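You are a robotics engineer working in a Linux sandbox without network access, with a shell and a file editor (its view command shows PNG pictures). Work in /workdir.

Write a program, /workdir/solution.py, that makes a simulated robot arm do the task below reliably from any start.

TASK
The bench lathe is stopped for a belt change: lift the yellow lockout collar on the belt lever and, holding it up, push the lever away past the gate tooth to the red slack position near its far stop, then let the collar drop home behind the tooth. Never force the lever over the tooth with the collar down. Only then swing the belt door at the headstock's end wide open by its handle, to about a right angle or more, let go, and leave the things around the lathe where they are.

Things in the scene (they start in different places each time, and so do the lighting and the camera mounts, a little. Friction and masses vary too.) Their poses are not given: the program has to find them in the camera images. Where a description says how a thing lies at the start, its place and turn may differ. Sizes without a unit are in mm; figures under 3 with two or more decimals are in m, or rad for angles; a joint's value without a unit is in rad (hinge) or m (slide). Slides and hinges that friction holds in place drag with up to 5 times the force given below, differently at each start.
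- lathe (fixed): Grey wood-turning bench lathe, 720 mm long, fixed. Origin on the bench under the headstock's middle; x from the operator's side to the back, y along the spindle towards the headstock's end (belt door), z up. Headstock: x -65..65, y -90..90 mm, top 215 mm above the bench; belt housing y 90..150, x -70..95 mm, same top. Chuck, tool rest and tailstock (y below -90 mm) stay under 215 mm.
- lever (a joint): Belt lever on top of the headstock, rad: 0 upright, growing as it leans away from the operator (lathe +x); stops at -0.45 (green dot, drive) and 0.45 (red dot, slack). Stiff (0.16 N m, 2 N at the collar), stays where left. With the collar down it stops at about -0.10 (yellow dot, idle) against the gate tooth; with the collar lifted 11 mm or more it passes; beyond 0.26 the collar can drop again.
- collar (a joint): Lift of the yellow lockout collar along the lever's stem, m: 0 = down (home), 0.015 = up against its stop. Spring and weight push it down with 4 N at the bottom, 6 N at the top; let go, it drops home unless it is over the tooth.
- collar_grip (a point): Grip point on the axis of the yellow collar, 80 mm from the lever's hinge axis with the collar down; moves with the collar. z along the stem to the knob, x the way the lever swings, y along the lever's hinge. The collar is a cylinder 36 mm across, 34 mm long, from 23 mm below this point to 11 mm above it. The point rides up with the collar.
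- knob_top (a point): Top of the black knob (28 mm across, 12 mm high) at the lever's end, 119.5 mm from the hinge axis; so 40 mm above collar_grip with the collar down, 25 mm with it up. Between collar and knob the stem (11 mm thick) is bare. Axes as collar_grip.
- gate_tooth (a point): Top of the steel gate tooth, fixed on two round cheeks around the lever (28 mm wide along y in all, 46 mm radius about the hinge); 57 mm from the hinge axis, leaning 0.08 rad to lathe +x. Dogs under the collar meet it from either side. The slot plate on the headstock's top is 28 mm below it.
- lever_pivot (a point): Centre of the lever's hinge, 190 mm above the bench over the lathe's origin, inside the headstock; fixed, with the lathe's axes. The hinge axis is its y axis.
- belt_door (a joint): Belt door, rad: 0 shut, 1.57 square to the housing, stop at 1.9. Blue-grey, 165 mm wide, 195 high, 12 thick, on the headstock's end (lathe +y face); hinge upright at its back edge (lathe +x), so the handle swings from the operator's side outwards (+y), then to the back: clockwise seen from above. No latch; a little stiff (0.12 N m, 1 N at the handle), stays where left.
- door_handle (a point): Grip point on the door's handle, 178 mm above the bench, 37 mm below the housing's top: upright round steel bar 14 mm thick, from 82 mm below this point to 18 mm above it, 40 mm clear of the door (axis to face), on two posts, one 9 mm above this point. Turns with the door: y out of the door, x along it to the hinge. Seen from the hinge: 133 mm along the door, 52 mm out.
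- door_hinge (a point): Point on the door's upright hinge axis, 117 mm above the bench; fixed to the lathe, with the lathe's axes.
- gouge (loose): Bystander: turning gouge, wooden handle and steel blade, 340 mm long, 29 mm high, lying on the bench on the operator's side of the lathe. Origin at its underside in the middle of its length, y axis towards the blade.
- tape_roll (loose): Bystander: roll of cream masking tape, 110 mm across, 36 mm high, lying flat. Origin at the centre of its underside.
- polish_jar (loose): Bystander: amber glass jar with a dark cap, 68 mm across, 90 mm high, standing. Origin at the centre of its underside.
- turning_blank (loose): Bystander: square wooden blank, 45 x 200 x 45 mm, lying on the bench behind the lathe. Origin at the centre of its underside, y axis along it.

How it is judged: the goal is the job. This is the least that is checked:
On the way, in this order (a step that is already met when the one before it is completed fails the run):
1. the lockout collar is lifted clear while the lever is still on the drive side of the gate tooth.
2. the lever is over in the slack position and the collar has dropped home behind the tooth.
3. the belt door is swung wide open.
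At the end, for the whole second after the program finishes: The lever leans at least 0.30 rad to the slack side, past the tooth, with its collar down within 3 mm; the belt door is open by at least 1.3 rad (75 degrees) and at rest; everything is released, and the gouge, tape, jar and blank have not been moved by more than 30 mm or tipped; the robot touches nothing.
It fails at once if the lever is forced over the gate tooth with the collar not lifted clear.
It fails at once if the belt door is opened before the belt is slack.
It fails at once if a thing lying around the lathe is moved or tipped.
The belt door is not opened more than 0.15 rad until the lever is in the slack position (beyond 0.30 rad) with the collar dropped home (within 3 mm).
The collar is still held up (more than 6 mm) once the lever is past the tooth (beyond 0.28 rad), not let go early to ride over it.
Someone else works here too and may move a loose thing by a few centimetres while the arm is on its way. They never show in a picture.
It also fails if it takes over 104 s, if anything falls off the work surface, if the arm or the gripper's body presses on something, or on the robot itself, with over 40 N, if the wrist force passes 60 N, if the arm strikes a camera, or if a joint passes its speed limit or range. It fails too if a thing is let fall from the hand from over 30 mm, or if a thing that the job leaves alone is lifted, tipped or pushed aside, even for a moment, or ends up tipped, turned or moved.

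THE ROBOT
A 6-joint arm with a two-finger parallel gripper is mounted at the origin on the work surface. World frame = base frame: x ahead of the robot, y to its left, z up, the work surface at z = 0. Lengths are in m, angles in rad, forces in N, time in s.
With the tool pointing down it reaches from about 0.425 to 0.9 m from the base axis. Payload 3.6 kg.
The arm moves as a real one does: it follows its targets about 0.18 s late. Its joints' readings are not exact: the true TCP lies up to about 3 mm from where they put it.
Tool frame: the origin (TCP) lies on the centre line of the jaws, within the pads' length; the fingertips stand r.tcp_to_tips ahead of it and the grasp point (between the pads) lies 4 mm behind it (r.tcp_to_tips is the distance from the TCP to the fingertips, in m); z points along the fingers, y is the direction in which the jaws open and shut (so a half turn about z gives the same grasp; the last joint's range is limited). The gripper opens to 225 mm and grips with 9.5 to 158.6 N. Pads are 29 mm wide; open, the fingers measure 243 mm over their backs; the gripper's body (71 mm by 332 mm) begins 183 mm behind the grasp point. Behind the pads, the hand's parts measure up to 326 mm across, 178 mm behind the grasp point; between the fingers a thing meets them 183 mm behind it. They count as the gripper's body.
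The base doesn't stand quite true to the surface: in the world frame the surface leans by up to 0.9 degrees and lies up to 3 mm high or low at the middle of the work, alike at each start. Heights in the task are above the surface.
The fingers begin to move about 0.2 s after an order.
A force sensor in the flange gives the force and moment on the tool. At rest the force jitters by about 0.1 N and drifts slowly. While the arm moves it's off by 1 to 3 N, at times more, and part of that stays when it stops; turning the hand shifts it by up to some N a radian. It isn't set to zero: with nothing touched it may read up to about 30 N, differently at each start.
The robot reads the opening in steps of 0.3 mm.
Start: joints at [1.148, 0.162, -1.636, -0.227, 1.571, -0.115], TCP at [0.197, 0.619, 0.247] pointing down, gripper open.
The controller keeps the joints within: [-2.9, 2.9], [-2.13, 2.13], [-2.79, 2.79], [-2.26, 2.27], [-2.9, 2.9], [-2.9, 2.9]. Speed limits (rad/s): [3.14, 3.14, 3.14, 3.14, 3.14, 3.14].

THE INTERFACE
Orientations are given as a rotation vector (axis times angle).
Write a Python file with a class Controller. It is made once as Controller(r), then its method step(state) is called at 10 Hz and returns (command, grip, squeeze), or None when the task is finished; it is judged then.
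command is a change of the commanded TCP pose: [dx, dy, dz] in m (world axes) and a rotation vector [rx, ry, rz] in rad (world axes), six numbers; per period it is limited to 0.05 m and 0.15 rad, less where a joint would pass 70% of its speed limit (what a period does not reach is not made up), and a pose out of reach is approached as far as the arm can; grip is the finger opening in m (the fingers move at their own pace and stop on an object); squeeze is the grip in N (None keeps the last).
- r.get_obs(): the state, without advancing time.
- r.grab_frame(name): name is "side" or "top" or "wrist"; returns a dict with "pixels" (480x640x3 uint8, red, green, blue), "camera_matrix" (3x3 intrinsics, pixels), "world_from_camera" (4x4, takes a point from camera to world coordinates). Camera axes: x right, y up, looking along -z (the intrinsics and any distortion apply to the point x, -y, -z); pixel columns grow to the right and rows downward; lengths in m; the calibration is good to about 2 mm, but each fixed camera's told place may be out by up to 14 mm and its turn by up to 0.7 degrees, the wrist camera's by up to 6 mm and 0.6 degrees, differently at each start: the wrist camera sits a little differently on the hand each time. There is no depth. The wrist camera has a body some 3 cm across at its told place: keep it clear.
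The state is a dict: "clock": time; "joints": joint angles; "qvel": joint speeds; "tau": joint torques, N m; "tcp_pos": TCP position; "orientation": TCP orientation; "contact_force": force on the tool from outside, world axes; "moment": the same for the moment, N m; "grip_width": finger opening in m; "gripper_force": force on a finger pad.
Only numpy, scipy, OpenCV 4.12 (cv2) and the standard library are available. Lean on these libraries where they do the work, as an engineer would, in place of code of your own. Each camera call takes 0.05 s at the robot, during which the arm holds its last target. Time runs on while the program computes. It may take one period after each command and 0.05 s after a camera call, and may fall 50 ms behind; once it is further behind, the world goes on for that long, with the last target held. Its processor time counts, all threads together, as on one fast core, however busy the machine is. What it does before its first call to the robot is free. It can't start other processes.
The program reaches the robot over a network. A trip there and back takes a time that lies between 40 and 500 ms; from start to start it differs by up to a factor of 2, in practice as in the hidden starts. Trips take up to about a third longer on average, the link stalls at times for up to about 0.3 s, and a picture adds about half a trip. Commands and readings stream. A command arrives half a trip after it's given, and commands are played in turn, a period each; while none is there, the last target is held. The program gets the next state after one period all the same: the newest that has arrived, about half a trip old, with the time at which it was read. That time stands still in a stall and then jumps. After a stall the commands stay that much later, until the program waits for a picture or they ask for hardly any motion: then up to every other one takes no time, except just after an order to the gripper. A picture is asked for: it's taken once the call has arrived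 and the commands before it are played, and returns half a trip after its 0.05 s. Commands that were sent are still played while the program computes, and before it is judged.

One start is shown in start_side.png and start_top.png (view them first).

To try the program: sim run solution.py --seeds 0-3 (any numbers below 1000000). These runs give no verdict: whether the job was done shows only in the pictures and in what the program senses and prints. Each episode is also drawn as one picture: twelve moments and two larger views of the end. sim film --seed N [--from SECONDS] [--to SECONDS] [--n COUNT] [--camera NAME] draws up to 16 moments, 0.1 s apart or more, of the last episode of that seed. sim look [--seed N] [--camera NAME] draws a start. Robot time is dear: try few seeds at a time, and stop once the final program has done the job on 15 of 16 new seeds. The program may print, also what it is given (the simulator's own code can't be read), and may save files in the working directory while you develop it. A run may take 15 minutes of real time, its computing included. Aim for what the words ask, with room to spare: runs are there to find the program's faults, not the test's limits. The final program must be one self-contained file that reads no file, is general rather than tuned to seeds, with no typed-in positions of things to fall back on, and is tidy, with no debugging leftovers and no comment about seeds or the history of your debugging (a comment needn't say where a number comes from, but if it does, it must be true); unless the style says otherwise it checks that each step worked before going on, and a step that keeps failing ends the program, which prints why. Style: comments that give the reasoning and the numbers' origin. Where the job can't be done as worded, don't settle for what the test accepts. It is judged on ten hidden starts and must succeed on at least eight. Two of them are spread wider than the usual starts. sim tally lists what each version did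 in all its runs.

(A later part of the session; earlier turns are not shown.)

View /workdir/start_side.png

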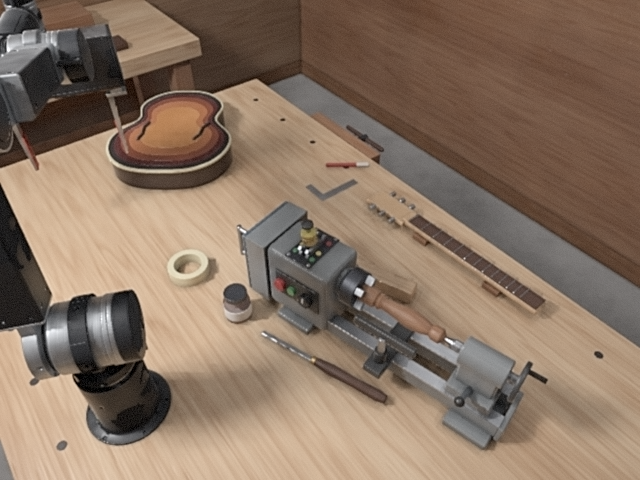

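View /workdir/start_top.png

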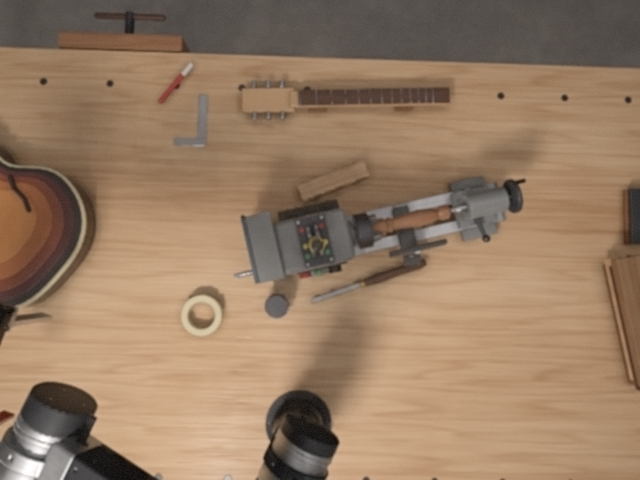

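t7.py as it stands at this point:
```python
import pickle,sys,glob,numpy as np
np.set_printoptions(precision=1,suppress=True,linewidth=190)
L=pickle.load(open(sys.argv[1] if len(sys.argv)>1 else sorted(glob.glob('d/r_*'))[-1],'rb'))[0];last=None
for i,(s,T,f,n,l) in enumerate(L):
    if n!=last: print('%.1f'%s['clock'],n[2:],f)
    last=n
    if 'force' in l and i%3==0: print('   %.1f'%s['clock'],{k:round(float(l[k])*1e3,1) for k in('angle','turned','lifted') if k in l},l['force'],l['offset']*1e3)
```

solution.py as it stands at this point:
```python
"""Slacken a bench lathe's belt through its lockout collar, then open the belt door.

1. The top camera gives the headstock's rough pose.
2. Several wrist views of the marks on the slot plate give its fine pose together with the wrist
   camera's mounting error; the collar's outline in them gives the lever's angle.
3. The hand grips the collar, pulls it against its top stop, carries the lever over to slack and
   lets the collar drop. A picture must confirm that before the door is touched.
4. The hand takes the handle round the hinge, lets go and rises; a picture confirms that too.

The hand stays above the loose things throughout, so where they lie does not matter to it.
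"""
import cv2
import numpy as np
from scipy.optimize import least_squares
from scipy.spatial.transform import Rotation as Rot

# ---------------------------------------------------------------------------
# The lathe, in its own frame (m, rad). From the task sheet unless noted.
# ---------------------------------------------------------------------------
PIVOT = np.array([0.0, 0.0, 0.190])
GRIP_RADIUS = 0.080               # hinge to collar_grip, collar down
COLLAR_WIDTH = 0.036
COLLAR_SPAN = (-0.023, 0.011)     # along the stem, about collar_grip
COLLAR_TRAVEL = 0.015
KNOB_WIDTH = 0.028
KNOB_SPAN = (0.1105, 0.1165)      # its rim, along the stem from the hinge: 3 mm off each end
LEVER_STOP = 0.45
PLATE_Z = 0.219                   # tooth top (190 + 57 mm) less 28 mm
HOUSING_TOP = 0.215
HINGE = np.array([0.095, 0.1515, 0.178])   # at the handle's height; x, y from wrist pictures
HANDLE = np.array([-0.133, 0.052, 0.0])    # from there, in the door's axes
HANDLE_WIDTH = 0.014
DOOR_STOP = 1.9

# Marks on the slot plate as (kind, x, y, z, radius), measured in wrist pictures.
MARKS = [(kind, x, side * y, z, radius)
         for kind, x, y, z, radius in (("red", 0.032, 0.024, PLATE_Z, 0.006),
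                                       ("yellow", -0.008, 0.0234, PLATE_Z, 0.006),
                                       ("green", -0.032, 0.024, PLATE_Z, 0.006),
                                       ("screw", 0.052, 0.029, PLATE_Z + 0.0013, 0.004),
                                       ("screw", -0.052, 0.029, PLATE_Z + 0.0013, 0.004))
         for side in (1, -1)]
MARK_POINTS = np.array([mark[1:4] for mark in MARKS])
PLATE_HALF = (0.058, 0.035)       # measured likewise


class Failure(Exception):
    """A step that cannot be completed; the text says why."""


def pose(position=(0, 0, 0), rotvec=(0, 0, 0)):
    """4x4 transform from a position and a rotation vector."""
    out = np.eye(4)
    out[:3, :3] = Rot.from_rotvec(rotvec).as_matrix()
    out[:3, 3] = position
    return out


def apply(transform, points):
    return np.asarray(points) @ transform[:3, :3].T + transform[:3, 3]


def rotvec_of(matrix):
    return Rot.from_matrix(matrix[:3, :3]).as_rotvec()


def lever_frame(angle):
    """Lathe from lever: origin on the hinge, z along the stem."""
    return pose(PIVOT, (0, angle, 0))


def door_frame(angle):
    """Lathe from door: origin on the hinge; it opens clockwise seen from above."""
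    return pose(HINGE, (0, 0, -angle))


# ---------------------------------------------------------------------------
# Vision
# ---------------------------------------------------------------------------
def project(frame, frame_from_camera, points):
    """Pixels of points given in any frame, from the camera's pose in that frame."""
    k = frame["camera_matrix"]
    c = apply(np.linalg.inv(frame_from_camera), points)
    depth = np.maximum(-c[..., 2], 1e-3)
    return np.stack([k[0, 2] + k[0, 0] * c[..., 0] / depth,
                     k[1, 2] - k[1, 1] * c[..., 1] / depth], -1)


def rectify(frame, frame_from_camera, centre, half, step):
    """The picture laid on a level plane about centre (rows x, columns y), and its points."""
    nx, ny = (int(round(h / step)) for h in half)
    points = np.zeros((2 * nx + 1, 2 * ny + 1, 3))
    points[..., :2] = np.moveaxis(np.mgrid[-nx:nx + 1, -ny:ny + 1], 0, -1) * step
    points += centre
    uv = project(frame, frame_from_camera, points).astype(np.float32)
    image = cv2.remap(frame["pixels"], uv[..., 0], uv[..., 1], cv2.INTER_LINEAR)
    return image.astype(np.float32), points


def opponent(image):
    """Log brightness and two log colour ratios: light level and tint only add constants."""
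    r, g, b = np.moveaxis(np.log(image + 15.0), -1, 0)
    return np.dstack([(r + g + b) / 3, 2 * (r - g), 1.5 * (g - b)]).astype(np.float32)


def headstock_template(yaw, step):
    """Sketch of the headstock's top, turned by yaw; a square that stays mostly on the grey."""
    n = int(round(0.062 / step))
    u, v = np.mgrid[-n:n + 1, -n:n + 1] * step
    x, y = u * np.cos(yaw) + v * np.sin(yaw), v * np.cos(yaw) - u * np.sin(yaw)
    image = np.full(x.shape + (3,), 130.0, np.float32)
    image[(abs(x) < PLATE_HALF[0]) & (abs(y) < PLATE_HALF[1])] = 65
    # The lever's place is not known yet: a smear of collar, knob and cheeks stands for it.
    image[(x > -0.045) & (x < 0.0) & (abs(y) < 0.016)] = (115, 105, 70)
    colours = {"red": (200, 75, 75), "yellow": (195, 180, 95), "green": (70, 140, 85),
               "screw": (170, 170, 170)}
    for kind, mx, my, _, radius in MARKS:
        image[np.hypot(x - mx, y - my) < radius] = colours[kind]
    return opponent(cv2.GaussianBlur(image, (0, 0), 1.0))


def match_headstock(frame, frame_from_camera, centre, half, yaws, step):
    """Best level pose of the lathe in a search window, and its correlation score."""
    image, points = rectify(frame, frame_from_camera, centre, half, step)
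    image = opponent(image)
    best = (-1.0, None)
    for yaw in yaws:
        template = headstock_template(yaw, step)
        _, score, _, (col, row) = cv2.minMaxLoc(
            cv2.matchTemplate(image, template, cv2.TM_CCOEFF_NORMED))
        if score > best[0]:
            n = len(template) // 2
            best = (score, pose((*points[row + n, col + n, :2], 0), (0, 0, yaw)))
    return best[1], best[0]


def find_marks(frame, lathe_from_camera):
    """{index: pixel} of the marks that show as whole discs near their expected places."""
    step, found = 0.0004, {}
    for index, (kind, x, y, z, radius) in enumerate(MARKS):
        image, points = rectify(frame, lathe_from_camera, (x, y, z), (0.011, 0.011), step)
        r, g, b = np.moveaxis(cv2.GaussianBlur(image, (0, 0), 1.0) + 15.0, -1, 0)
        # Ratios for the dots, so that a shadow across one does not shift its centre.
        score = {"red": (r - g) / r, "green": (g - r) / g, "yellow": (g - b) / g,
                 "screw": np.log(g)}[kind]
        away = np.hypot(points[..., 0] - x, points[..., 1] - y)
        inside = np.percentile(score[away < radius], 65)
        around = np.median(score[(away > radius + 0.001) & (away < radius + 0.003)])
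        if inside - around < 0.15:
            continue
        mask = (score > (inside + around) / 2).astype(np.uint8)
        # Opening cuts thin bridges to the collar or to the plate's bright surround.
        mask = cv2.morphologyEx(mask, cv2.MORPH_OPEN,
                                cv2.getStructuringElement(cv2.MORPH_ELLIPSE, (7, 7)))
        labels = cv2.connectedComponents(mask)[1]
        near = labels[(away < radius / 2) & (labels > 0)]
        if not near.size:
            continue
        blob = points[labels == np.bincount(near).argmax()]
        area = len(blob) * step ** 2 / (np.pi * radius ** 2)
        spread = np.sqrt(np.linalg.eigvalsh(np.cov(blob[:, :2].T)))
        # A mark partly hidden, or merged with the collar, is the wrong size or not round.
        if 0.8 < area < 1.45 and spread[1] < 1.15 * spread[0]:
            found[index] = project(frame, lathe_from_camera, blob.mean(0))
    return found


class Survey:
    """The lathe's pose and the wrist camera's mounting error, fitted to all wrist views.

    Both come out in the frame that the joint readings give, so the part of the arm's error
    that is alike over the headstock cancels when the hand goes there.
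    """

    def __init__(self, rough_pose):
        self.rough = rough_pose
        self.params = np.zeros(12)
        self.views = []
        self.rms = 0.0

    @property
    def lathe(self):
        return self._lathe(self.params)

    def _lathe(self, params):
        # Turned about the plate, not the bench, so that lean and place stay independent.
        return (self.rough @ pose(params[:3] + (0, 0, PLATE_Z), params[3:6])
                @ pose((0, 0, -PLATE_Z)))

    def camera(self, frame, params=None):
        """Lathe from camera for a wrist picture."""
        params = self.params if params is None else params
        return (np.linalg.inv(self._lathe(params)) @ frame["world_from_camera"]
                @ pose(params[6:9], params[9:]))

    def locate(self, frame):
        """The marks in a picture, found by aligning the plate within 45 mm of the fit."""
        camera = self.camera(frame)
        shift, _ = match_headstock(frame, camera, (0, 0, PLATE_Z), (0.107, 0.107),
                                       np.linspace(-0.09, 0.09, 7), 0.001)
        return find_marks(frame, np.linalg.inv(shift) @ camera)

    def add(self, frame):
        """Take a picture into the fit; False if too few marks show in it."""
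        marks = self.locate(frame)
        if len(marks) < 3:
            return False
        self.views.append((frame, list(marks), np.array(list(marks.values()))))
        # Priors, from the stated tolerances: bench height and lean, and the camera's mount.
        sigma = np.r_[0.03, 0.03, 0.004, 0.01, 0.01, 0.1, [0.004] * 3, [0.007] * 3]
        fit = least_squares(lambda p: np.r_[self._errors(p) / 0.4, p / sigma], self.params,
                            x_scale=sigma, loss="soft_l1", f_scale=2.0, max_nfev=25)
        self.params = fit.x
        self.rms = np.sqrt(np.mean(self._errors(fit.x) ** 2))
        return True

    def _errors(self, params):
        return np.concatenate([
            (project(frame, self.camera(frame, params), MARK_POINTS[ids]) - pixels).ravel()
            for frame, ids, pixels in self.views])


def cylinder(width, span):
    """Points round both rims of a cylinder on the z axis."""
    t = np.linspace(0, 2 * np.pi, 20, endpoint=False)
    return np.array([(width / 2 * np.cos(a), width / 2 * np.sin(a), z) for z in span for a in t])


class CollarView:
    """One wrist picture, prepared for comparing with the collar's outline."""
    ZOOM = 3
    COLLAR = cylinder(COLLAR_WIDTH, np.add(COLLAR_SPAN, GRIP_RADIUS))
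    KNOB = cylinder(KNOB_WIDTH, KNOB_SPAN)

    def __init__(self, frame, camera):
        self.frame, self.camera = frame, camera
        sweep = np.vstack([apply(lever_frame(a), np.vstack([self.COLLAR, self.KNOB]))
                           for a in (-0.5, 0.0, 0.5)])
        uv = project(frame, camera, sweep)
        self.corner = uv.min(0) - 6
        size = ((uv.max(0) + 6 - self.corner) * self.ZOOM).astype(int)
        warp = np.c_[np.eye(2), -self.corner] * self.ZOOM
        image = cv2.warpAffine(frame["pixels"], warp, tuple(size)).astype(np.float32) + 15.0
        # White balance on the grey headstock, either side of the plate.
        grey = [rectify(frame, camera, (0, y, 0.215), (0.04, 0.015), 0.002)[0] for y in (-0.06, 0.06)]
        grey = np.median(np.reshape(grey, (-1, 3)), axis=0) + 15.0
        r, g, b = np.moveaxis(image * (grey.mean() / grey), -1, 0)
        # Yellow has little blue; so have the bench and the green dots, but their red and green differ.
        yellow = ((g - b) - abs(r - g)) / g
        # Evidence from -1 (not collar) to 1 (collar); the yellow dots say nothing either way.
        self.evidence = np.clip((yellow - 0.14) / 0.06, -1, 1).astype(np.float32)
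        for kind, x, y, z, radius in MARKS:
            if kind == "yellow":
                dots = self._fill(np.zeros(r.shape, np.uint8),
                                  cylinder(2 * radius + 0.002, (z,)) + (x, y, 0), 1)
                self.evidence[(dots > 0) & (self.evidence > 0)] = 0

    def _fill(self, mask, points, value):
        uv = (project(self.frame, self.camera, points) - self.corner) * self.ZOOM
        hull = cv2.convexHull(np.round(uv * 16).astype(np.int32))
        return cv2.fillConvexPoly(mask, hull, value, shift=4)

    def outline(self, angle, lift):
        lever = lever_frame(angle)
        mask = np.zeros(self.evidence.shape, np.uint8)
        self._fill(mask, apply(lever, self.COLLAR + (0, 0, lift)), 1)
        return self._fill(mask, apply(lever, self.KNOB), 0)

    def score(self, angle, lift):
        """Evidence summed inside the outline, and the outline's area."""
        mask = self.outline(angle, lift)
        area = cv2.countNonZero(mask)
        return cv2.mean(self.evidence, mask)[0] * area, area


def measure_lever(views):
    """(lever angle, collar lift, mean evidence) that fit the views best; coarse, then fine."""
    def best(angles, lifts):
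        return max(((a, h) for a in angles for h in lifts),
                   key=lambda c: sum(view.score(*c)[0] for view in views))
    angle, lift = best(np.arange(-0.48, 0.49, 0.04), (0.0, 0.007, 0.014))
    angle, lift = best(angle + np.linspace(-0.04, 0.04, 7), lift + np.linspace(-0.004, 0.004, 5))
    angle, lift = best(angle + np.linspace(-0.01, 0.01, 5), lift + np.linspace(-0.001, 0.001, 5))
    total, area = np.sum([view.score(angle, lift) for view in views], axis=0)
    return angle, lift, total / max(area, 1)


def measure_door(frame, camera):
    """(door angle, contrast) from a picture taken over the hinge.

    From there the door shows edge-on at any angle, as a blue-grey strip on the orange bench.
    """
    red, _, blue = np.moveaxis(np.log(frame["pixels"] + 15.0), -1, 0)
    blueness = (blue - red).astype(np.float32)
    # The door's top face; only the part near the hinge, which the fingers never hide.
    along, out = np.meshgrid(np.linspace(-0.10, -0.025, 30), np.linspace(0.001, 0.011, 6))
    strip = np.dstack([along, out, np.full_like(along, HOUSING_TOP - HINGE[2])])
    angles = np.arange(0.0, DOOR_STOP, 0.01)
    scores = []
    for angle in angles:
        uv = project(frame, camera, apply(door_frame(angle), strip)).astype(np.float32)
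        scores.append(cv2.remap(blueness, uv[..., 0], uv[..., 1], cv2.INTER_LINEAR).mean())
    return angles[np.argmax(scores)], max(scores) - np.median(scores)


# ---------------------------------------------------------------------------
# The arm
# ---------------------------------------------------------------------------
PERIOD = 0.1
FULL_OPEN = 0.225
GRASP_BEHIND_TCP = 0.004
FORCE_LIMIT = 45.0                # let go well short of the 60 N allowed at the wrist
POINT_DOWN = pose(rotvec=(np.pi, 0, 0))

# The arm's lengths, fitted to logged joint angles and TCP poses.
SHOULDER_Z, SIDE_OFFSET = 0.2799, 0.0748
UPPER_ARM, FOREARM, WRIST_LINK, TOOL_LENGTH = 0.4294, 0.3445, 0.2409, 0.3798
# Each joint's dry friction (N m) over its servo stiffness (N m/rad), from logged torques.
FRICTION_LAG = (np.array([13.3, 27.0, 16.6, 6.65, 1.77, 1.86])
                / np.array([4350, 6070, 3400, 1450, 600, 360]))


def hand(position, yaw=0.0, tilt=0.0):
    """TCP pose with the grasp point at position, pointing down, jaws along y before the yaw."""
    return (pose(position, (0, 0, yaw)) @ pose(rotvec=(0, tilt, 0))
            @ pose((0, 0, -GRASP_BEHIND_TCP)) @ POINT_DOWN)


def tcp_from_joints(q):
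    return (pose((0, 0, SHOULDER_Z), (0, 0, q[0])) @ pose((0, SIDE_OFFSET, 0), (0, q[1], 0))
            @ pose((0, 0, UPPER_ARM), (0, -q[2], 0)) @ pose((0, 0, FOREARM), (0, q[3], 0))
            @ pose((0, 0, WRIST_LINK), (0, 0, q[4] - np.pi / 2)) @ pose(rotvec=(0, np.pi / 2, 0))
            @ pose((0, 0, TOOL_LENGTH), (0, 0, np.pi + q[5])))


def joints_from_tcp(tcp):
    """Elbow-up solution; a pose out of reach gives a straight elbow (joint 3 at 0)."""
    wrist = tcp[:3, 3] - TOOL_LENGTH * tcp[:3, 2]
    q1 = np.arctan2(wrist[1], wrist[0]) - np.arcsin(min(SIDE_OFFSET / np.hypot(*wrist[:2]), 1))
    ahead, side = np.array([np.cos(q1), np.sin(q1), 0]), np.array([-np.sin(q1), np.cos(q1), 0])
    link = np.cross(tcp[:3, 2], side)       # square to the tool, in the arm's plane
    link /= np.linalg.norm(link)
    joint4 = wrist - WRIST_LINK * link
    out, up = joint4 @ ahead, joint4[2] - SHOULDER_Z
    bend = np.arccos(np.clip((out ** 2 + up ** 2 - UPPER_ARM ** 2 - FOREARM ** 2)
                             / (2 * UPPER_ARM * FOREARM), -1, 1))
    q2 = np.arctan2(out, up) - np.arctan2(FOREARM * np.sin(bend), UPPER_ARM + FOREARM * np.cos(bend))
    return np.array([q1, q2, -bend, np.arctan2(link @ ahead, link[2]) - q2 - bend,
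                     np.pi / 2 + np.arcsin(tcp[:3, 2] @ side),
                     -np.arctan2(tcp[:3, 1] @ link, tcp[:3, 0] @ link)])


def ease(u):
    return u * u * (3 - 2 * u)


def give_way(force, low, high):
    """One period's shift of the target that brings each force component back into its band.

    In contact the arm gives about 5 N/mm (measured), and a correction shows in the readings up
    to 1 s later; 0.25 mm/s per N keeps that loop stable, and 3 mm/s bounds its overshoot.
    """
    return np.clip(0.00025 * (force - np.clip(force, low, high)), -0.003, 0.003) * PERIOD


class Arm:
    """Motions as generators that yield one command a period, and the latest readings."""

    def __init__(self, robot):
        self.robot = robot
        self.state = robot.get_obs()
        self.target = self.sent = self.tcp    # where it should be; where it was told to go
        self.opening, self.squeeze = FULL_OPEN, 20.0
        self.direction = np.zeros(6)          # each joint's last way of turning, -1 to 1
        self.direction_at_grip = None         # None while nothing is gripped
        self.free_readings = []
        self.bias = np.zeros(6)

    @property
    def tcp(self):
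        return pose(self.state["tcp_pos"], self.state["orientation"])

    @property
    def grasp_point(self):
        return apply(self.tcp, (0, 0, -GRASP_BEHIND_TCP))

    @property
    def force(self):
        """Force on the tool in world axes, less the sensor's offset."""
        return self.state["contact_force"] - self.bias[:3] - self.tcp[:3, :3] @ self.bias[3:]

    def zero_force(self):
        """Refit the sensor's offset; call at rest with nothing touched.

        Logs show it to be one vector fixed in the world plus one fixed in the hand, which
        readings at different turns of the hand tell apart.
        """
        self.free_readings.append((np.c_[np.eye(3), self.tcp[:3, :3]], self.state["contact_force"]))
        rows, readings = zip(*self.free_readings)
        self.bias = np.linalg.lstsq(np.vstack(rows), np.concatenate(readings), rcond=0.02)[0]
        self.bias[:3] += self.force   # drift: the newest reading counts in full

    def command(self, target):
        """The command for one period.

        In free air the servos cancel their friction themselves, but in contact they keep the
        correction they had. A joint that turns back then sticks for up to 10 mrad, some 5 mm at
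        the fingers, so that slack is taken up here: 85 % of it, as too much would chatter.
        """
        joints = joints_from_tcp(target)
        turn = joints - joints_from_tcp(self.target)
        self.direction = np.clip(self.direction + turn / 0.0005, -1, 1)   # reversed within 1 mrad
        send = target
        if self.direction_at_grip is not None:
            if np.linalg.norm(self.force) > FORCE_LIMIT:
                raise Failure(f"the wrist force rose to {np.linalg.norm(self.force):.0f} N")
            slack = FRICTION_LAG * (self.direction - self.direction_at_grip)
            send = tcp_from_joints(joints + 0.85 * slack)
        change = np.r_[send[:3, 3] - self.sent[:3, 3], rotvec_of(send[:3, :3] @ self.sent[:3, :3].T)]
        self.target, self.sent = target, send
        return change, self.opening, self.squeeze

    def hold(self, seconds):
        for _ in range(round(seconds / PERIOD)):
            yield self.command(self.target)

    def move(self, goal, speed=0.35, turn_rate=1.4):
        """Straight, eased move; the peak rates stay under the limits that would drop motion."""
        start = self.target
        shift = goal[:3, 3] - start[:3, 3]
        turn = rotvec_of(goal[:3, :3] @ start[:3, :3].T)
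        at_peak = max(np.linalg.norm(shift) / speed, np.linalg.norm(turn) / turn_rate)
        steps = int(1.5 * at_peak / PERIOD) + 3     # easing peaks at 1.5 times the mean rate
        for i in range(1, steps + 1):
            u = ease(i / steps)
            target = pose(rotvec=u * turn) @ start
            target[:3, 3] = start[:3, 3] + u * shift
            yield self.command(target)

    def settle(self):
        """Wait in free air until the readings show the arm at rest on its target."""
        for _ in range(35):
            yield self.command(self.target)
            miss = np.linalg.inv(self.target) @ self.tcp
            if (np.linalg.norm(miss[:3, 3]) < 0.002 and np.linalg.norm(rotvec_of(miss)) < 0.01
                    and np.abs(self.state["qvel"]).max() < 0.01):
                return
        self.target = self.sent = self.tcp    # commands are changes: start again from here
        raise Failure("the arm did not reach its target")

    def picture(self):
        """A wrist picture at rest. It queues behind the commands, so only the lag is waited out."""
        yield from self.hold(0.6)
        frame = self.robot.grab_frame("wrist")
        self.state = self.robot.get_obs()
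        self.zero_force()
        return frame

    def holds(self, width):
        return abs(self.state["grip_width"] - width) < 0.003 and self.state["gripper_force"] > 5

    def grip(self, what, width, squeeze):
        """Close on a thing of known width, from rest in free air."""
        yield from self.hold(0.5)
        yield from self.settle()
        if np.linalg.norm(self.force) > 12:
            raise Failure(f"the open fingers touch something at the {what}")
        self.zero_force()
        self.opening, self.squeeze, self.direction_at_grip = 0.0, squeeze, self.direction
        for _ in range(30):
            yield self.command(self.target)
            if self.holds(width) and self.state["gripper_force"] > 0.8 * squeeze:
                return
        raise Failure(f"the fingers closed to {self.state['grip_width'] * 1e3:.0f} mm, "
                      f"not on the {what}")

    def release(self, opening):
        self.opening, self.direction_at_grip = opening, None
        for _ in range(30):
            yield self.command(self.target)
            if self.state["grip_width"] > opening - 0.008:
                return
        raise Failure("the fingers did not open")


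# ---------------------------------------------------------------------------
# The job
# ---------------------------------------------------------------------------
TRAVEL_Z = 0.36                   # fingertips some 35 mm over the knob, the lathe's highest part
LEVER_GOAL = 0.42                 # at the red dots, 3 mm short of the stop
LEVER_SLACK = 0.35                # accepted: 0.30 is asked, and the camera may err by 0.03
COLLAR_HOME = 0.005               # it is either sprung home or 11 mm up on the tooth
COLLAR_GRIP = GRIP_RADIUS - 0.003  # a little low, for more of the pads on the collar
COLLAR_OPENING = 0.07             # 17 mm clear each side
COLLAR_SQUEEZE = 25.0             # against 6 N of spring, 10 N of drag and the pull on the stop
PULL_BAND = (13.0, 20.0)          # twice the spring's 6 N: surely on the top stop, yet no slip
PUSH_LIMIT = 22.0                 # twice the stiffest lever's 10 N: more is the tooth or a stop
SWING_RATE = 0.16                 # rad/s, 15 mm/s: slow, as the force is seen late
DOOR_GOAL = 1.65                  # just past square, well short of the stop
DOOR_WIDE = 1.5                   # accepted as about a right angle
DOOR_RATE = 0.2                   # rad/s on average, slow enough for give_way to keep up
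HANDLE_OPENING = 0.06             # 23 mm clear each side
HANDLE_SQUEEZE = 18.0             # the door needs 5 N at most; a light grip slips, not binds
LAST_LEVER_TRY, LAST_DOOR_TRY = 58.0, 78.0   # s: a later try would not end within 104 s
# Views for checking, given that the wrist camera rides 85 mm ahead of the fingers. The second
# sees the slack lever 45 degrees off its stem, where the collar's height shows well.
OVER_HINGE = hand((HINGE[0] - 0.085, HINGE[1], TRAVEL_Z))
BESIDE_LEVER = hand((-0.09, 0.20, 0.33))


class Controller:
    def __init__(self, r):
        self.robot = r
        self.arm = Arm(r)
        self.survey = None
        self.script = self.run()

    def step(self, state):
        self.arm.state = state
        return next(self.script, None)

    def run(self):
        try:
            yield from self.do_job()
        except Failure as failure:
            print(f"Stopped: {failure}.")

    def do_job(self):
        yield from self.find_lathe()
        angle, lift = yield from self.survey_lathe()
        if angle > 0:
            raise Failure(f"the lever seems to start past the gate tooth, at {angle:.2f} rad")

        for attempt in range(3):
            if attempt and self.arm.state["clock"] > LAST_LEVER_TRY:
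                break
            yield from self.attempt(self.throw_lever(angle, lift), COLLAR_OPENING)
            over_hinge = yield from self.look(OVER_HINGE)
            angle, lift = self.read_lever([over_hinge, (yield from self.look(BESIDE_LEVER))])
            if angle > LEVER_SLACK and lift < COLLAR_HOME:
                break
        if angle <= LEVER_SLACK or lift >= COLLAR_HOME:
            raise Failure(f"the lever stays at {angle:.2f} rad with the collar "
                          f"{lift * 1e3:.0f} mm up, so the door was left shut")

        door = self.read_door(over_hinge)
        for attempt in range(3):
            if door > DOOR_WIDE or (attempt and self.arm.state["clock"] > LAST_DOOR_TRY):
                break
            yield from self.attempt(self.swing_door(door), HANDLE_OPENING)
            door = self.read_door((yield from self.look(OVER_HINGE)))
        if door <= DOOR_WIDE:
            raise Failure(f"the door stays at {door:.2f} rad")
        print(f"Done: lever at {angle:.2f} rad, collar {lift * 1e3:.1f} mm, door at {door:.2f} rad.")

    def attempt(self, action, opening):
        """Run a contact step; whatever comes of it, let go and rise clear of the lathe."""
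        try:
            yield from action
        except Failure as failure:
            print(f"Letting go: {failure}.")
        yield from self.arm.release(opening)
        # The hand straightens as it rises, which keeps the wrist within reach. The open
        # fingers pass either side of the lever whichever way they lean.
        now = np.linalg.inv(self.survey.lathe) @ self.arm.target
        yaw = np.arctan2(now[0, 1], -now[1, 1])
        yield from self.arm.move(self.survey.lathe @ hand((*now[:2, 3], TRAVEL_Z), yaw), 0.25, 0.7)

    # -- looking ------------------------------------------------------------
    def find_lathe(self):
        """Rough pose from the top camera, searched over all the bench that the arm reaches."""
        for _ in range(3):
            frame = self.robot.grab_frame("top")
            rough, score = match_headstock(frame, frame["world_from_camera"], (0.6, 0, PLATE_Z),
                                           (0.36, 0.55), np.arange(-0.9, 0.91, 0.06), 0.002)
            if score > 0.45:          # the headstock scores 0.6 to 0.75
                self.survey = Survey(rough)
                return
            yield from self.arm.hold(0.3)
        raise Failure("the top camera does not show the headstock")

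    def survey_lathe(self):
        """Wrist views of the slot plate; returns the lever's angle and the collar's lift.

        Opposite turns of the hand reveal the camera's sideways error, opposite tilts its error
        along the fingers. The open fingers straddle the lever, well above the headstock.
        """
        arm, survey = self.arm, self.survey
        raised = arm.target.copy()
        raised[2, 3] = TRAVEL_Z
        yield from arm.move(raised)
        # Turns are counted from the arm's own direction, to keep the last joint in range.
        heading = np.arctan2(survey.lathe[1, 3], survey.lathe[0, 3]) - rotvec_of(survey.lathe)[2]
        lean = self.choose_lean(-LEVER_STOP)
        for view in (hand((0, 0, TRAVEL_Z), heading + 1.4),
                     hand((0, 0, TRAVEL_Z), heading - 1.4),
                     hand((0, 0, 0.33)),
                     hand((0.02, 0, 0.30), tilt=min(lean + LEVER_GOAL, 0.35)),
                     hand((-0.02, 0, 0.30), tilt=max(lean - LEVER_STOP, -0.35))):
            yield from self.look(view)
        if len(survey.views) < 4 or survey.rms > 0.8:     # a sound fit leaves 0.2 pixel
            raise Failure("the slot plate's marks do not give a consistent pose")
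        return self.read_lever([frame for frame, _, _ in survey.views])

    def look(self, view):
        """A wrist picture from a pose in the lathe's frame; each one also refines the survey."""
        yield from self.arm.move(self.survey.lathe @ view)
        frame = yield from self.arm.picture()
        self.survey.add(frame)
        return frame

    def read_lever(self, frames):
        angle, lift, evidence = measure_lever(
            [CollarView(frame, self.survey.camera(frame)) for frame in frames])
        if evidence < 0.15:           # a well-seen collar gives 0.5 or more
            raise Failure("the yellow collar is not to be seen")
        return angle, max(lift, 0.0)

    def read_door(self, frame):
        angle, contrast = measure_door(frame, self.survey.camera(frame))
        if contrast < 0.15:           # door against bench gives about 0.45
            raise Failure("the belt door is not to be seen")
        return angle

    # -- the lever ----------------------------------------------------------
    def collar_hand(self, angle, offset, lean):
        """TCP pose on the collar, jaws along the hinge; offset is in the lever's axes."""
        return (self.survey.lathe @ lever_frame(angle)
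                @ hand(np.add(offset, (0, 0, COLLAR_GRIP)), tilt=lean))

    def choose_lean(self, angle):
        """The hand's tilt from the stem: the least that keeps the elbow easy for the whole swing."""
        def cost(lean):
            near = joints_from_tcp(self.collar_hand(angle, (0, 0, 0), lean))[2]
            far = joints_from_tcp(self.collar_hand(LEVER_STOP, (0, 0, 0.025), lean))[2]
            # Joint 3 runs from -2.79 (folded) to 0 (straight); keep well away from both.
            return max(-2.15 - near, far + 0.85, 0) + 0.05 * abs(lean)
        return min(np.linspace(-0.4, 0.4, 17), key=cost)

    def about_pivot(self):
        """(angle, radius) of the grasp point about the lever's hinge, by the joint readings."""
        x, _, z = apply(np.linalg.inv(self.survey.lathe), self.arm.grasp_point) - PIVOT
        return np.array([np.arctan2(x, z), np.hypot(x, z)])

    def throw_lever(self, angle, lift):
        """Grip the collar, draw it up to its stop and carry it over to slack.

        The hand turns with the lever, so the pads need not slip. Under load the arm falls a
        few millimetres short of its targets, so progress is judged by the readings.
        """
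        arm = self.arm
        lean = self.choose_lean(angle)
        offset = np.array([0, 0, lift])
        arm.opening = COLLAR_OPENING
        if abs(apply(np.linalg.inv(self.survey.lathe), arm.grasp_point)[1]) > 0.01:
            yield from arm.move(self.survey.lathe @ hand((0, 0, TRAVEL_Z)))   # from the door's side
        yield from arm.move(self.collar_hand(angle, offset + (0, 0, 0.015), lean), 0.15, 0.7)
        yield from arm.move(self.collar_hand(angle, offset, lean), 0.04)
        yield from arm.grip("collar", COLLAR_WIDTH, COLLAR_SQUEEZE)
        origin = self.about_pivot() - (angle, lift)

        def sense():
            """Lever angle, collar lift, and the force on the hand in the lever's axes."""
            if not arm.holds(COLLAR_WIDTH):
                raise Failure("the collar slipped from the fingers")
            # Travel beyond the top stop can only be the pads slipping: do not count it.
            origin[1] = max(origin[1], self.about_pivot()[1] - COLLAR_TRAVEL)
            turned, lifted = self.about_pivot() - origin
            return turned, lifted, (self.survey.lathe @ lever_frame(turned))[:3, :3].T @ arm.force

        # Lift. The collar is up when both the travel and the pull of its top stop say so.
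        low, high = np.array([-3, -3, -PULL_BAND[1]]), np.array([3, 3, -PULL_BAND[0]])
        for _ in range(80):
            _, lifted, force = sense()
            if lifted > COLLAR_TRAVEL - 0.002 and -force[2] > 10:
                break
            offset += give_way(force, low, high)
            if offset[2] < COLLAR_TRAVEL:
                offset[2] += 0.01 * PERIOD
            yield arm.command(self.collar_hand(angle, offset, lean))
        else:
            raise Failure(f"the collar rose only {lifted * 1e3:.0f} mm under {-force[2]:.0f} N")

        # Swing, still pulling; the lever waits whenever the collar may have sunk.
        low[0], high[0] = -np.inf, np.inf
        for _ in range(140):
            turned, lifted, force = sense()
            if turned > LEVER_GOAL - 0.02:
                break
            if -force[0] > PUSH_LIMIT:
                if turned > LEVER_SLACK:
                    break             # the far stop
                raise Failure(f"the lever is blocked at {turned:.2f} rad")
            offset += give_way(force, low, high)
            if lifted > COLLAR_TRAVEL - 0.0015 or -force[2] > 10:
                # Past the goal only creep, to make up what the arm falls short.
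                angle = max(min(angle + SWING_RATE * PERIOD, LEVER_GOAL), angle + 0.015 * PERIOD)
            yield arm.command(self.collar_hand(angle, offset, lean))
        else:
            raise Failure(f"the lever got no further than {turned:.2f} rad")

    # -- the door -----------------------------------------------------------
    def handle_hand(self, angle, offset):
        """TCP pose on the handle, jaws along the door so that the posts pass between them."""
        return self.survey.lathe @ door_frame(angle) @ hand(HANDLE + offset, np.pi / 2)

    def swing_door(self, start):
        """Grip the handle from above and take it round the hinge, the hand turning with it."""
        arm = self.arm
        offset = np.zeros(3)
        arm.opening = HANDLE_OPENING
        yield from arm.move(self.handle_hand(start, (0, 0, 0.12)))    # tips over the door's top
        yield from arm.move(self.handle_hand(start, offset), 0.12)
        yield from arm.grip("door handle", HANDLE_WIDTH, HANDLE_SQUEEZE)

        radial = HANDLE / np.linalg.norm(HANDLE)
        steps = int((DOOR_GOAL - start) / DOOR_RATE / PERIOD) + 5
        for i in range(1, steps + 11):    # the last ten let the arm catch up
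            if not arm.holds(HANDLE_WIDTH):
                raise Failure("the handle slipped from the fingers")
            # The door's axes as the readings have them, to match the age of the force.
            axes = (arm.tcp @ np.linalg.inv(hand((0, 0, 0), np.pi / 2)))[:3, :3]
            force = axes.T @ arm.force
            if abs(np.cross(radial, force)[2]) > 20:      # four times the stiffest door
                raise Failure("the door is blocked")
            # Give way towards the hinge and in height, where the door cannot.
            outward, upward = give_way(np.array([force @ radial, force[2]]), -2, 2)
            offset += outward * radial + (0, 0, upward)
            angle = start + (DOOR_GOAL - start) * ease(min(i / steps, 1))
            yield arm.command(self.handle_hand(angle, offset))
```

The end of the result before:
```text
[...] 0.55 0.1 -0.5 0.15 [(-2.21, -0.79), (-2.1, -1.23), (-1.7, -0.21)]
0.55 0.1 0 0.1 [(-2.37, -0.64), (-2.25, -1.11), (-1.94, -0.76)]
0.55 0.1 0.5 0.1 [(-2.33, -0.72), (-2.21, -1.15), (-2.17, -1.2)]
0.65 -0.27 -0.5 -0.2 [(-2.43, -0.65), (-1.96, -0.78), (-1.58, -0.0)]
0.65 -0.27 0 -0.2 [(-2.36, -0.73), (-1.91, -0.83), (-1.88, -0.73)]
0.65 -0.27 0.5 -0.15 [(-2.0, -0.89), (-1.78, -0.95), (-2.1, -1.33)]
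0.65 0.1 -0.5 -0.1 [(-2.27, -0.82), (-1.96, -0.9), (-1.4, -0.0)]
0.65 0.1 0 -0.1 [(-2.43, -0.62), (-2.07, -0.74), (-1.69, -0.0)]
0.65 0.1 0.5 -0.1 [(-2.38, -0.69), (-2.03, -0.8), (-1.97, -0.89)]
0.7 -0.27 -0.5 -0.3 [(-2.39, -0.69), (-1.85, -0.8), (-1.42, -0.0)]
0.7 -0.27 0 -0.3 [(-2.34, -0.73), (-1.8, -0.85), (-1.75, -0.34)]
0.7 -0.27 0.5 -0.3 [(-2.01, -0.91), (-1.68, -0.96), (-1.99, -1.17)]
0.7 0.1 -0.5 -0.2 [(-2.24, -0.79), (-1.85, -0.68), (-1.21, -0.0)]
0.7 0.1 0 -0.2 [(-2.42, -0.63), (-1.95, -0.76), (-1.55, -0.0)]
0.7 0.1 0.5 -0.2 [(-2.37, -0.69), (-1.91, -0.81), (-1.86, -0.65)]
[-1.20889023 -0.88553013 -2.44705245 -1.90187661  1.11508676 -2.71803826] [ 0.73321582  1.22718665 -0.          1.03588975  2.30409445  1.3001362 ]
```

```bash
cd /workdir; cat > ed.py <<'E'
s=open('solution.py').read()
def rep(a,b):
    global s
    assert s.count(a)==1,(s.count(a),a); s=s.replace(a,b)
def between(a,b,new):
    global s
    i=s.index(a);j=s.index(b,i);s=s[:i]+new+s[j:]
def save(): open('solution.py','w').write(s)
E
python3 - <<'E'
from ed import *
between("    def move(self","    def settle",'''    def move(self, goal, speed=0.35):
        """Straight, eased move at no more than speed, and 1.5 rad/s at any joint.

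        That is well under the 2.2 rad/s at which the robot would drop part of a command.
        """
        start = self.target
        shift = goal[:3, 3] - start[:3, 3]
        turn = rotvec_of(goal[:3, :3] @ start[:3, :3].T)

        def path(count):
            for u in ease(np.linspace(0, 1, count + 1)):
                target = pose(rotvec=u * turn) @ start
                target[:3, 3] = start[:3, 3] + u * shift
                yield target

        joints = np.array([joints_from_tcp(target) for target in path(20)])
        if joints[:, 2].max() == 0:
            raise Failure("the way leads out of the arm's reach")
        # Easing peaks at 1.5 times the mean speed.
        seconds = max(1.5 * np.linalg.norm(shift) / speed,
                      20 * np.abs(np.diff(joints, axis=0)).max() / 1.5)
        for target in list(path(int(seconds / PERIOD) + 3))[1:]:
            yield self.command(target)

''')
between("    def attempt(","    # -- looking",'''    def attempt(self, action, opening):
        """Run a contact step and let go, whatever comes of it: the next picture judges it."""
        try:
            yield from action
        except Failure as failure:
            print(f"Letting go: {failure}.")
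        yield from self.arm.release(opening)

''')
rep('''COLLAR_OPENING)
            over_hinge''','''COLLAR_OPENING)
            # The open fingers pass either side of the lever as the hand straightens and rises.
            yield from self.arm.move(self.survey.lathe @ hand((0, 0, TRAVEL_Z)), 0.25)
            over_hinge''')
rep('''HANDLE_OPENING)
            door =''','''HANDLE_OPENING)
            yield from self.arm.rise(HINGE[2] + OVER_HANDLE)
            door =''')
rep('''        raised = arm.target.copy()
        raised[2, 3] = TRAVEL_Z
        yield from arm.move(raised)
''','''        yield from arm.rise(TRAVEL_Z)
''')
rep('''    def settle(''','''    def rise(self, height):
        yield from self.move(pose((0, 0, max(height - self.target[2, 3], 0))) @ self.target, 0.25)

    def settle(''')
rep("lean), 0.15, 0.7)","lean), 0.15)")
rep('''LAST_LEVER_TRY, LAST_DOOR_TRY =''','''OVER_HANDLE = 0.09                # from here the fingertips clear the door's top by 40 mm
LAST_LEVER_TRY, LAST_DOOR_TRY =''')
between("    def handle_hand",'        yield from arm.grip("door','''    def handle_hand(self, angle, offset, lean):
        """TCP pose on the handle, jaws along the door so that the posts pass between them."""
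        return self.survey.lathe @ door_frame(angle) @ hand(HANDLE + offset, np.pi / 2, lean)

    def swing_door(self, start):
        """Grip the handle from above and take it round the hinge, the hand turning with it."""
        arm = self.arm
        offset, above = np.zeros(3), (0, 0, OVER_HANDLE)
        # Leaning the hand over the door adds reach for a far lathe; even at 0.3 rad the
        # fingers stay 13 mm off the door's top edge.
        for lean in np.linspace(0, -0.3, 7):
            if joints_from_tcp(self.handle_hand(DOOR_GOAL, above, lean))[2] < -0.8:
                break
        arm.opening = HANDLE_OPENING
        yield from arm.move(self.handle_hand(start, above, lean))
        yield from arm.move(self.handle_hand(start, offset, lean), 0.12)
''')
rep("hand((0, 0, 0), np.pi / 2)))[:3","hand((0, 0, 0), np.pi / 2, lean)))[:3")
rep("self.handle_hand(angle, offset))","self.handle_hand(angle, offset, lean))")
save()
E
cat solution.py dbg.py > dev.py; sim run dev.py --seeds 8; python3 t7.py
```

```text
seed 8: ran (79.35 s, 2.14 s of it while the program computed)
  peaks (forces smoothed over 0.04 s; joint_speed as a share of its limit): {'wrist_N': 48.19, 'joint_speed': 0.44}
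  printed:
     t 18.4 lever [-427.    1.  668.] rms 0.22 [4, 5, 6, 4, 6] [-0.1  7.8 -1.8  5.1  6.4 35.1  3.5  0.9  0.6  3.7  4.   0.1] door 
    Letting go: the wrist force rose to 47 N.
     t 28.9 lever [-392.    1.  707.] rms 0.26 [4, 5, 6, 4, 6, 7, 5] [-0.   7.7 -1.8  8.1  6.6 28.   4.5  1.7 -0.1  1.6  6.5 -6.3] door 
    Letting go: the wrist force rose to 45 N.
     t 43.0 lever [-67.  14. 292.] rms 0.24 [4, 5, 6, 4, 6, 7, 5, 6, 5] [ 0.   7.7 -1.6  7.8 10.4 28.3  4.8  1.8  0.   1.5  7.2 -6. ] door 
     t 59.0 lever [435.   2. 668.] rms 0.25 [4, 5, 6, 4, 6, 7, 5, 6, 5, 5, 6] [ 0.   7.7 -1.6  7.8 12.4 27.6  4.9  1.7  0.   1.6  7.6 -6.4] door 
    Done: lever at 0.43 rad, collar 2.0 mm, door at 1.66 rad.
    d/r_1799223901989.pk lathe 0.449 -0.160 yaw -0.21
     lean 0.25 swing from -0.427 to 0.399 n 61 lift over tooth [14.9 15. ] F [ -4.6  -8.  -44.1] [  6.7   6.4 -10.5]
     door F [-10.2  -7.  -35. ] [8.9 4.7 9.3] off [ 0.5 -0.2 -3.8]
seed 8 drawn, picture: /workdir/pics/film_5_8.png
1 run
0.0 ['survey_lathe', 'rise', 'move'] [-0.3  0.7 11.1]
2.1 ['survey_lathe', 'look', 'move'] [-0.2  2.   9.6]
5.9 ['survey_lathe', 'look', 'picture', 'hold'] [-1.   1.5 11.2]
6.5 ['survey_lathe', 'look', 'move'] [0. 0. 0.]
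10.1 ['survey_lathe', 'look', 'picture', 'hold'] [ 3.5 11.8  0.3]
10.7 ['survey_lathe', 'look', 'move'] [0. 0. 0.]
13.2 ['survey_lathe', 'look', 'picture', 'hold'] [ 0.1 -0.3 -0.1]
13.8 ['survey_lathe', 'look', 'move'] [0. 0. 0.]
15.1 ['survey_lathe', 'look', 'picture', 'hold'] [-1.   0.8  1.3]
15.7 ['survey_lathe', 'look', 'move'] [0. 0. 0.]
17.2 ['survey_lathe', 'look', 'picture', 'hold'] [ 0.4 -0.4  2. ]
17.8 ['attempt', 'throw_lever', 'move'] [ 0.  0. -0.]
20.0 ['attempt', 'throw_lever', 'grip', 'hold'] [-0.6  0.4  0.8]
20.5 ['attempt', 'throw_lever', 'grip', 'settle'] [-0.9 -0.5  0. ]
20.6 ['attempt', 'throw_lever', 'grip'] [0. 0. 0.]
21.5 ['attempt', 'throw_lever'] [ 1.3 -0.3  1.1]
   21.5 {'angle': -426.7, 'lifted': 1.0} [ 1.6 -0.1  0.5] [0.  0.  2.3]
   21.8 {'angle': -426.7, 'lifted': 1.0} [ 1.6 -0.   0.5] [0.  0.  6.2]
   22.1 {'angle': -426.7, 'lifted': 2.5} [ 2.3 -3.9 -4.2] [ 0. -0. 10.]
   22.4 {'angle': -426.7, 'lifted': 8.5} [-5.3  6.7 -5.2] [-0.1  0.1 13.6]
   22.7 {'angle': -426.7, 'lifted': 12.7} [-5.2  6.  -6.1] [-0.2  0.4 16.2]
   23.0 {'angle': -410.7, 'turned': -426.7, 'lifted': 15.0} [  2.5  -0.2 -30.2] [-0.3  0.4 16.2]
23.3 ['attempt', 'release'] [ 20.6 -10.7 -40.5]
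24.1 ['move'] [-0.3 -0.5 -0.2]
24.9 ['look', 'move'] [-0.1  0.   0.3]
25.8 ['look', 'picture', 'hold'] [ 1.  -1.3  1.4]
26.4 ['look', 'move'] [ 0.  0. -0.]
27.8 ['look', 'picture', 'hold'] [ 0.2 -0.1 -0.1]
28.4 ['attempt', 'throw_lever', 'move'] [0. 0. 0.]
32.2 ['attempt', 'throw_lever', 'grip', 'hold'] [-0.5  0.   0.5]
32.7 ['attempt', 'throw_lever', 'grip', 'settle'] [-0.4 -0.1  0.1]
32.8 ['attempt', 'throw_lever', 'grip'] [ 0.  0. -0.]
33.7 ['attempt', 'throw_lever'] [-0.4 -2.2 -0.5]
   33.9 {'angle': -391.7, 'lifted': 1.0} [-0.3 -2.2 -0.5] [0.  0.  4.9]
   34.2 {'angle': -391.7, 'lifted': 1.0} [-0.5 -2.2 -0.5] [0.  0.  8.8]
   34.5 {'angle': -391.7, 'lifted': 5.4} [ 4.1 -1.8 -5. ] [ 0.1 -0.1 12.4]
   34.8 {'angle': -391.7, 'lifted': 9.1} [ 4.3 -2.1 -5.7] [ 0.2 -0.1 16. ]
   35.1 {'angle': -391.7, 'lifted': 12.9} [ 4.  -3.9 -7.1] [ 0.3 -0.1 16.4]
   35.4 {'angle': -391.7, 'lifted': 15.0} [ 4.2 -4.5 -6.6] [ 0.4 -0.2 16.9]
   35.7 {'angle': -359.7, 'turned': -399.9, 'lifted': 15.0} [  4.9  -6.2 -13.3] [ 0.4 -0.4 17. ]
   36.0 {'angle': -311.7, 'turned': -404.0, 'lifted': 15.0} [  5.4  -6.9 -22.2] [ 0.4 -0.7 17. ]
   36.3 {'angle': -263.7, 'turned': -377.4, 'lifted': 14.9} [ -3.5  -4.2 -15. ] [ 0.4 -0.9 17. ]
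   36.6 {'angle': -215.7, 'turned': -330.4, 'lifted': 15.0} [ -3.6  -3.9 -19.5] [ 0.4 -1.  17. ]
   36.9 {'angle': -167.7, 'turned': -279.7, 'lifted': 15.0} [ -3.2  -3.5 -23.1] [ 0.4 -1.  16.8]
   37.2 {'angle': -119.7, 'turned': -230.5, 'lifted': 15.0} [ -3.5  -3.9 -31.9] [ 0.4 -1.  16.1]
   37.5 {'angle': -71.7, 'turned': -180.4, 'lifted': 15.0} [ -4.6  -2.2 -38.2] [ 0.4 -1.1 15.2]
37.6 ['attempt', 'release'] [  1.9  -2.  -44.9]
38.4 ['move'] [ 0.4  0.6 -0.3]
39.1 ['look', 'move'] [ 0.8  0.6 -3.3]
40.0 ['look', 'picture', 'hold'] [ 1.4 -0.5 -2. ]
40.6 ['look', 'move'] [0. 0. 0.]
41.9 ['look', 'picture', 'hold'] [ 1.9 -1.2  0.5]
42.5 ['attempt', 'throw_lever', 'move'] [0. 0. 0.]
46.1 ['attempt', 'throw_lever', 'grip', 'hold'] [-0.7 -0.3  0.6]
46.6 ['attempt', 'throw_lever', 'grip', 'settle'] [-0.7  0.1  1. ]
46.9 ['attempt', 'throw_lever', 'grip'] [ 0.  0. -0.]
47.8 ['attempt', 'throw_lever'] [ 0.2 -1.2 -0.1]
   47.8 {'angle': -66.7, 'lifted': 14.5} [ 0.4 -1.2 -0.1] [ 0.   0.  15.8]
   48.1 {'angle': -66.7, 'lifted': 14.5} [ 0.2 -0.9 -0.3] [ 0.   0.  16.7]
   48.4 {'angle': -66.7, 'lifted': 14.9} [ 4.9 -5.3 -6. ] [ 0.  -0.1 17.5]
   48.7 {'angle': -66.7, 'lifted': 15.0} [ 3.3 -6.6 -6.8] [ 0.1 -0.3 18. ]
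   49.0 {'angle': -66.7, 'lifted': 15.0} [ 2.6 -7.3 -6.5] [ 0.1 -0.6 18.5]
   49.3 {'angle': -66.7, 'lifted': 15.0} [ 2.4 -7.1 -6.7] [ 0.1 -0.9 18.9]
   49.6 {'angle': -66.7, 'lifted': 15.0} [ 2.3 -0.4 -7.5] [ 0.1 -0.9 19.4]
   49.9 {'angle': -18.7, 'turned': -81.1, 'lifted': 15.0} [  5.7   0.9 -23.7] [ 0.1 -0.9 19.2]
   50.2 {'angle': 29.3, 'turned': -87.2, 'lifted': 15.0} [ -1.   -0.9 -28.3] [ 0.1 -0.9 18.6]
   50.5 {'angle': 77.3, 'turned': -32.5, 'lifted': 14.9} [ -3.3   5.1 -27.2] [ 0.1 -0.8 18. ]
   50.8 {'angle': 125.3, 'turned': 18.6, 'lifted': 14.9} [ -4.4   6.4 -23.5] [ 0.1 -0.6 17.6]
   51.1 {'angle': 173.3, 'turned': 68.1, 'lifted': 14.9} [ -4.6   5.1 -20.9] [ 0.1 -0.4 17.5]
   51.4 {'angle': 221.3, 'turned': 115.9, 'lifted': 14.9} [ -4.    4.7 -19.8] [ 0.1 -0.2 17.4]
   51.7 {'angle': 269.3, 'turned': 163.7, 'lifted': 14.9} [ -4.1   5.1 -19.7] [ 0.1 -0.1 17.4]
   52.0 {'angle': 317.3, 'turned': 208.5, 'lifted': 15.0} [ -3.9   3.8 -19.9] [ 0.1  0.  17.4]
   52.3 {'angle': 365.3, 'turned': 254.5, 'lifted': 15.0} [ -3.5   3.3 -19.3] [ 0.1  0.  17.4]
   52.6 {'angle': 413.3, 'turned': 300.9, 'lifted': 15.0} [ -3.    3.7 -19.4] [ 0.1  0.1 17.4]
   52.9 {'angle': 423.0, 'turned': 345.9, 'lifted': 15.0} [ -2.6   3.5 -19.7] [ 0.1  0.1 17.4]
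   53.2 {'angle': 427.5, 'turned': 389.1, 'lifted': 15.0} [ -1.2   2.4 -18.6] [ 0.1  0.1 17.4]
53.5 ['attempt', 'release'] [ -8.7   4.7 -17.3]
54.3 ['move'] [ 0.5 -0.4 -0.6]
55.1 ['look', 'move'] [ 2.3 -0.6 -0. ]
56.0 ['look', 'picture', 'hold'] [-0.4  0.4 -0.3]
56.6 ['look', 'move'] [ 0.  0. -0.]
57.9 ['look', 'picture', 'hold'] [ 2.6 -1.8  0.6]
58.5 ['attempt', 'swing_door', 'move'] [0. 0. 0.]
62.4 ['attempt', 'swing_door', 'grip', 'hold'] [-0.7  0.1  0.4]
62.9 ['attempt', 'swing_door', 'grip', 'settle'] [ 0.  -0.2 -0.3]
63.1 ['attempt', 'swing_door', 'grip'] [ 0.  0. -0.]
64.1 ['attempt', 'swing_door'] [ 1.  -0.4 -0.6]
   64.1 {'angle': 0.6} [ 1.1 -0.2 -0.6] [0. 0. 0.]
   64.4 {'angle': 10.1} [ 1.  -0.2 -0.5] [0. 0. 0.]
   64.7 {'angle': 30.3} [ 3.1 -3.  -0.8] [ 0. -0.  0.]
   65.0 {'angle': 60.4} [-6.1  0.4 -6.8] [-0.  0.  0.]
   65.3 {'angle': 99.5} [ -4.5   0.5 -25.7] [-0.2  0.1 -0.9]
   65.6 {'angle': 146.9} [ -1.9  -0.9 -34.6] [-0.4  0.2 -1.8]
   65.9 {'angle': 201.7} [ -9.5   1.6 -29.5] [-0.9  0.3 -2.7]
   66.2 {'angle': 263.2} [-10.2   1.5 -24.7] [-1.4  0.5 -3.6]
   66.5 {'angle': 330.4} [ -8.4   1.  -19.6] [-1.9  0.7 -4.5]
   66.8 {'angle': 402.7} [ -4.1  -1.2 -18.3] [-2.1  0.8 -5.4]
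   67.1 {'angle': 479.2} [ -0.7  -3.7 -12.9] [-2.1  0.8 -6.2]
   67.4 {'angle': 559.0} [-0.2 -2.7 -0.9] [-2.1  0.8 -6.5]
   67.7 {'angle': 641.5} [-0.2 -2.4  8.5] [-2.1  0.8 -6.1]
   68.0 {'angle': 725.6} [ 3.1 -3.4  8.5] [-2.   0.8 -5.6]
   68.3 {'angle': 810.8} [ 4.1 -3.7  4.7] [-1.9  0.7 -5.3]
   68.5 {'angle': 896.0} [ 6.6 -5.9  0.5] [-1.5  0.6 -5.3]
   68.9 {'angle': 980.6} [ 8.2 -6.5  1.3] [-1.   0.4 -5.3]
   69.2 {'angle': 1063.7} [ 8.2 -5.8  2. ] [-0.4  0.2 -5.3]
   69.5 {'angle': 1144.5} [ 8.4 -6.2  3.2] [ 0.1 -0.1 -5.2]
   69.8 {'angle': 1222.2} [ 8.9 -6.4  3.1] [ 0.7 -0.3 -5.1]
   70.1 {'angle': 1296.0} [ 7.8 -5.2  2.5] [ 1.2 -0.5 -5.1]
   70.4 {'angle': 1365.0} [ 6.5 -4.9  3.2] [ 1.6 -0.6 -5. ]
   70.6 {'angle': 1428.5} [ 6.2 -5.2  2.7] [ 2.  -0.8 -5. ]
   71.0 {'angle': 1485.6} [ 4.6 -4.   1.7] [ 2.3 -0.9 -5. ]
   71.3 {'angle': 1535.6} [-0.5 -1.2  2.9] [ 2.4 -1.  -4.9]
   71.5 {'angle': 1577.5} [-5.4  1.   3.6] [ 2.3 -0.9 -4.8]
   71.9 {'angle': 1610.7} [-5.5  1.5  3.8] [ 2.  -0.8 -4.6]
   72.2 {'angle': 1634.3} [-6.4  1.4  5.3] [ 1.8 -0.7 -4.4]
   72.5 {'angle': 1647.4} [-2.9 -0.1  4.4] [ 1.6 -0.6 -4.2]
   72.8 {'angle': 1650.0} [-0.8 -0.7  4.6] [ 1.6 -0.6 -4. ]
   73.1 {'angle': 1650.0} [-2.8  0.2  4.6] [ 1.6 -0.6 -3.8]
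   73.4 {'angle': 1650.0} [-9.4  4.5  0.2] [ 1.1 -0.4 -3.8]
   73.7 {'angle': 1650.0} [-9.3  4.4  0.1] [ 0.5 -0.2 -3.8]
73.8 ['attempt', 'release'] [ 7.1  8.9 -2.4]
74.7 ['rise', 'move'] [ 0.1 -0.5 -0.1]
75.4 ['look', 'move'] [-0.4  1.4 -2.1]
76.7 ['look', 'picture', 'hold'] [-0.5 -0.6 -0.4]
77.3 [] [ 0. -0. -0.]
```

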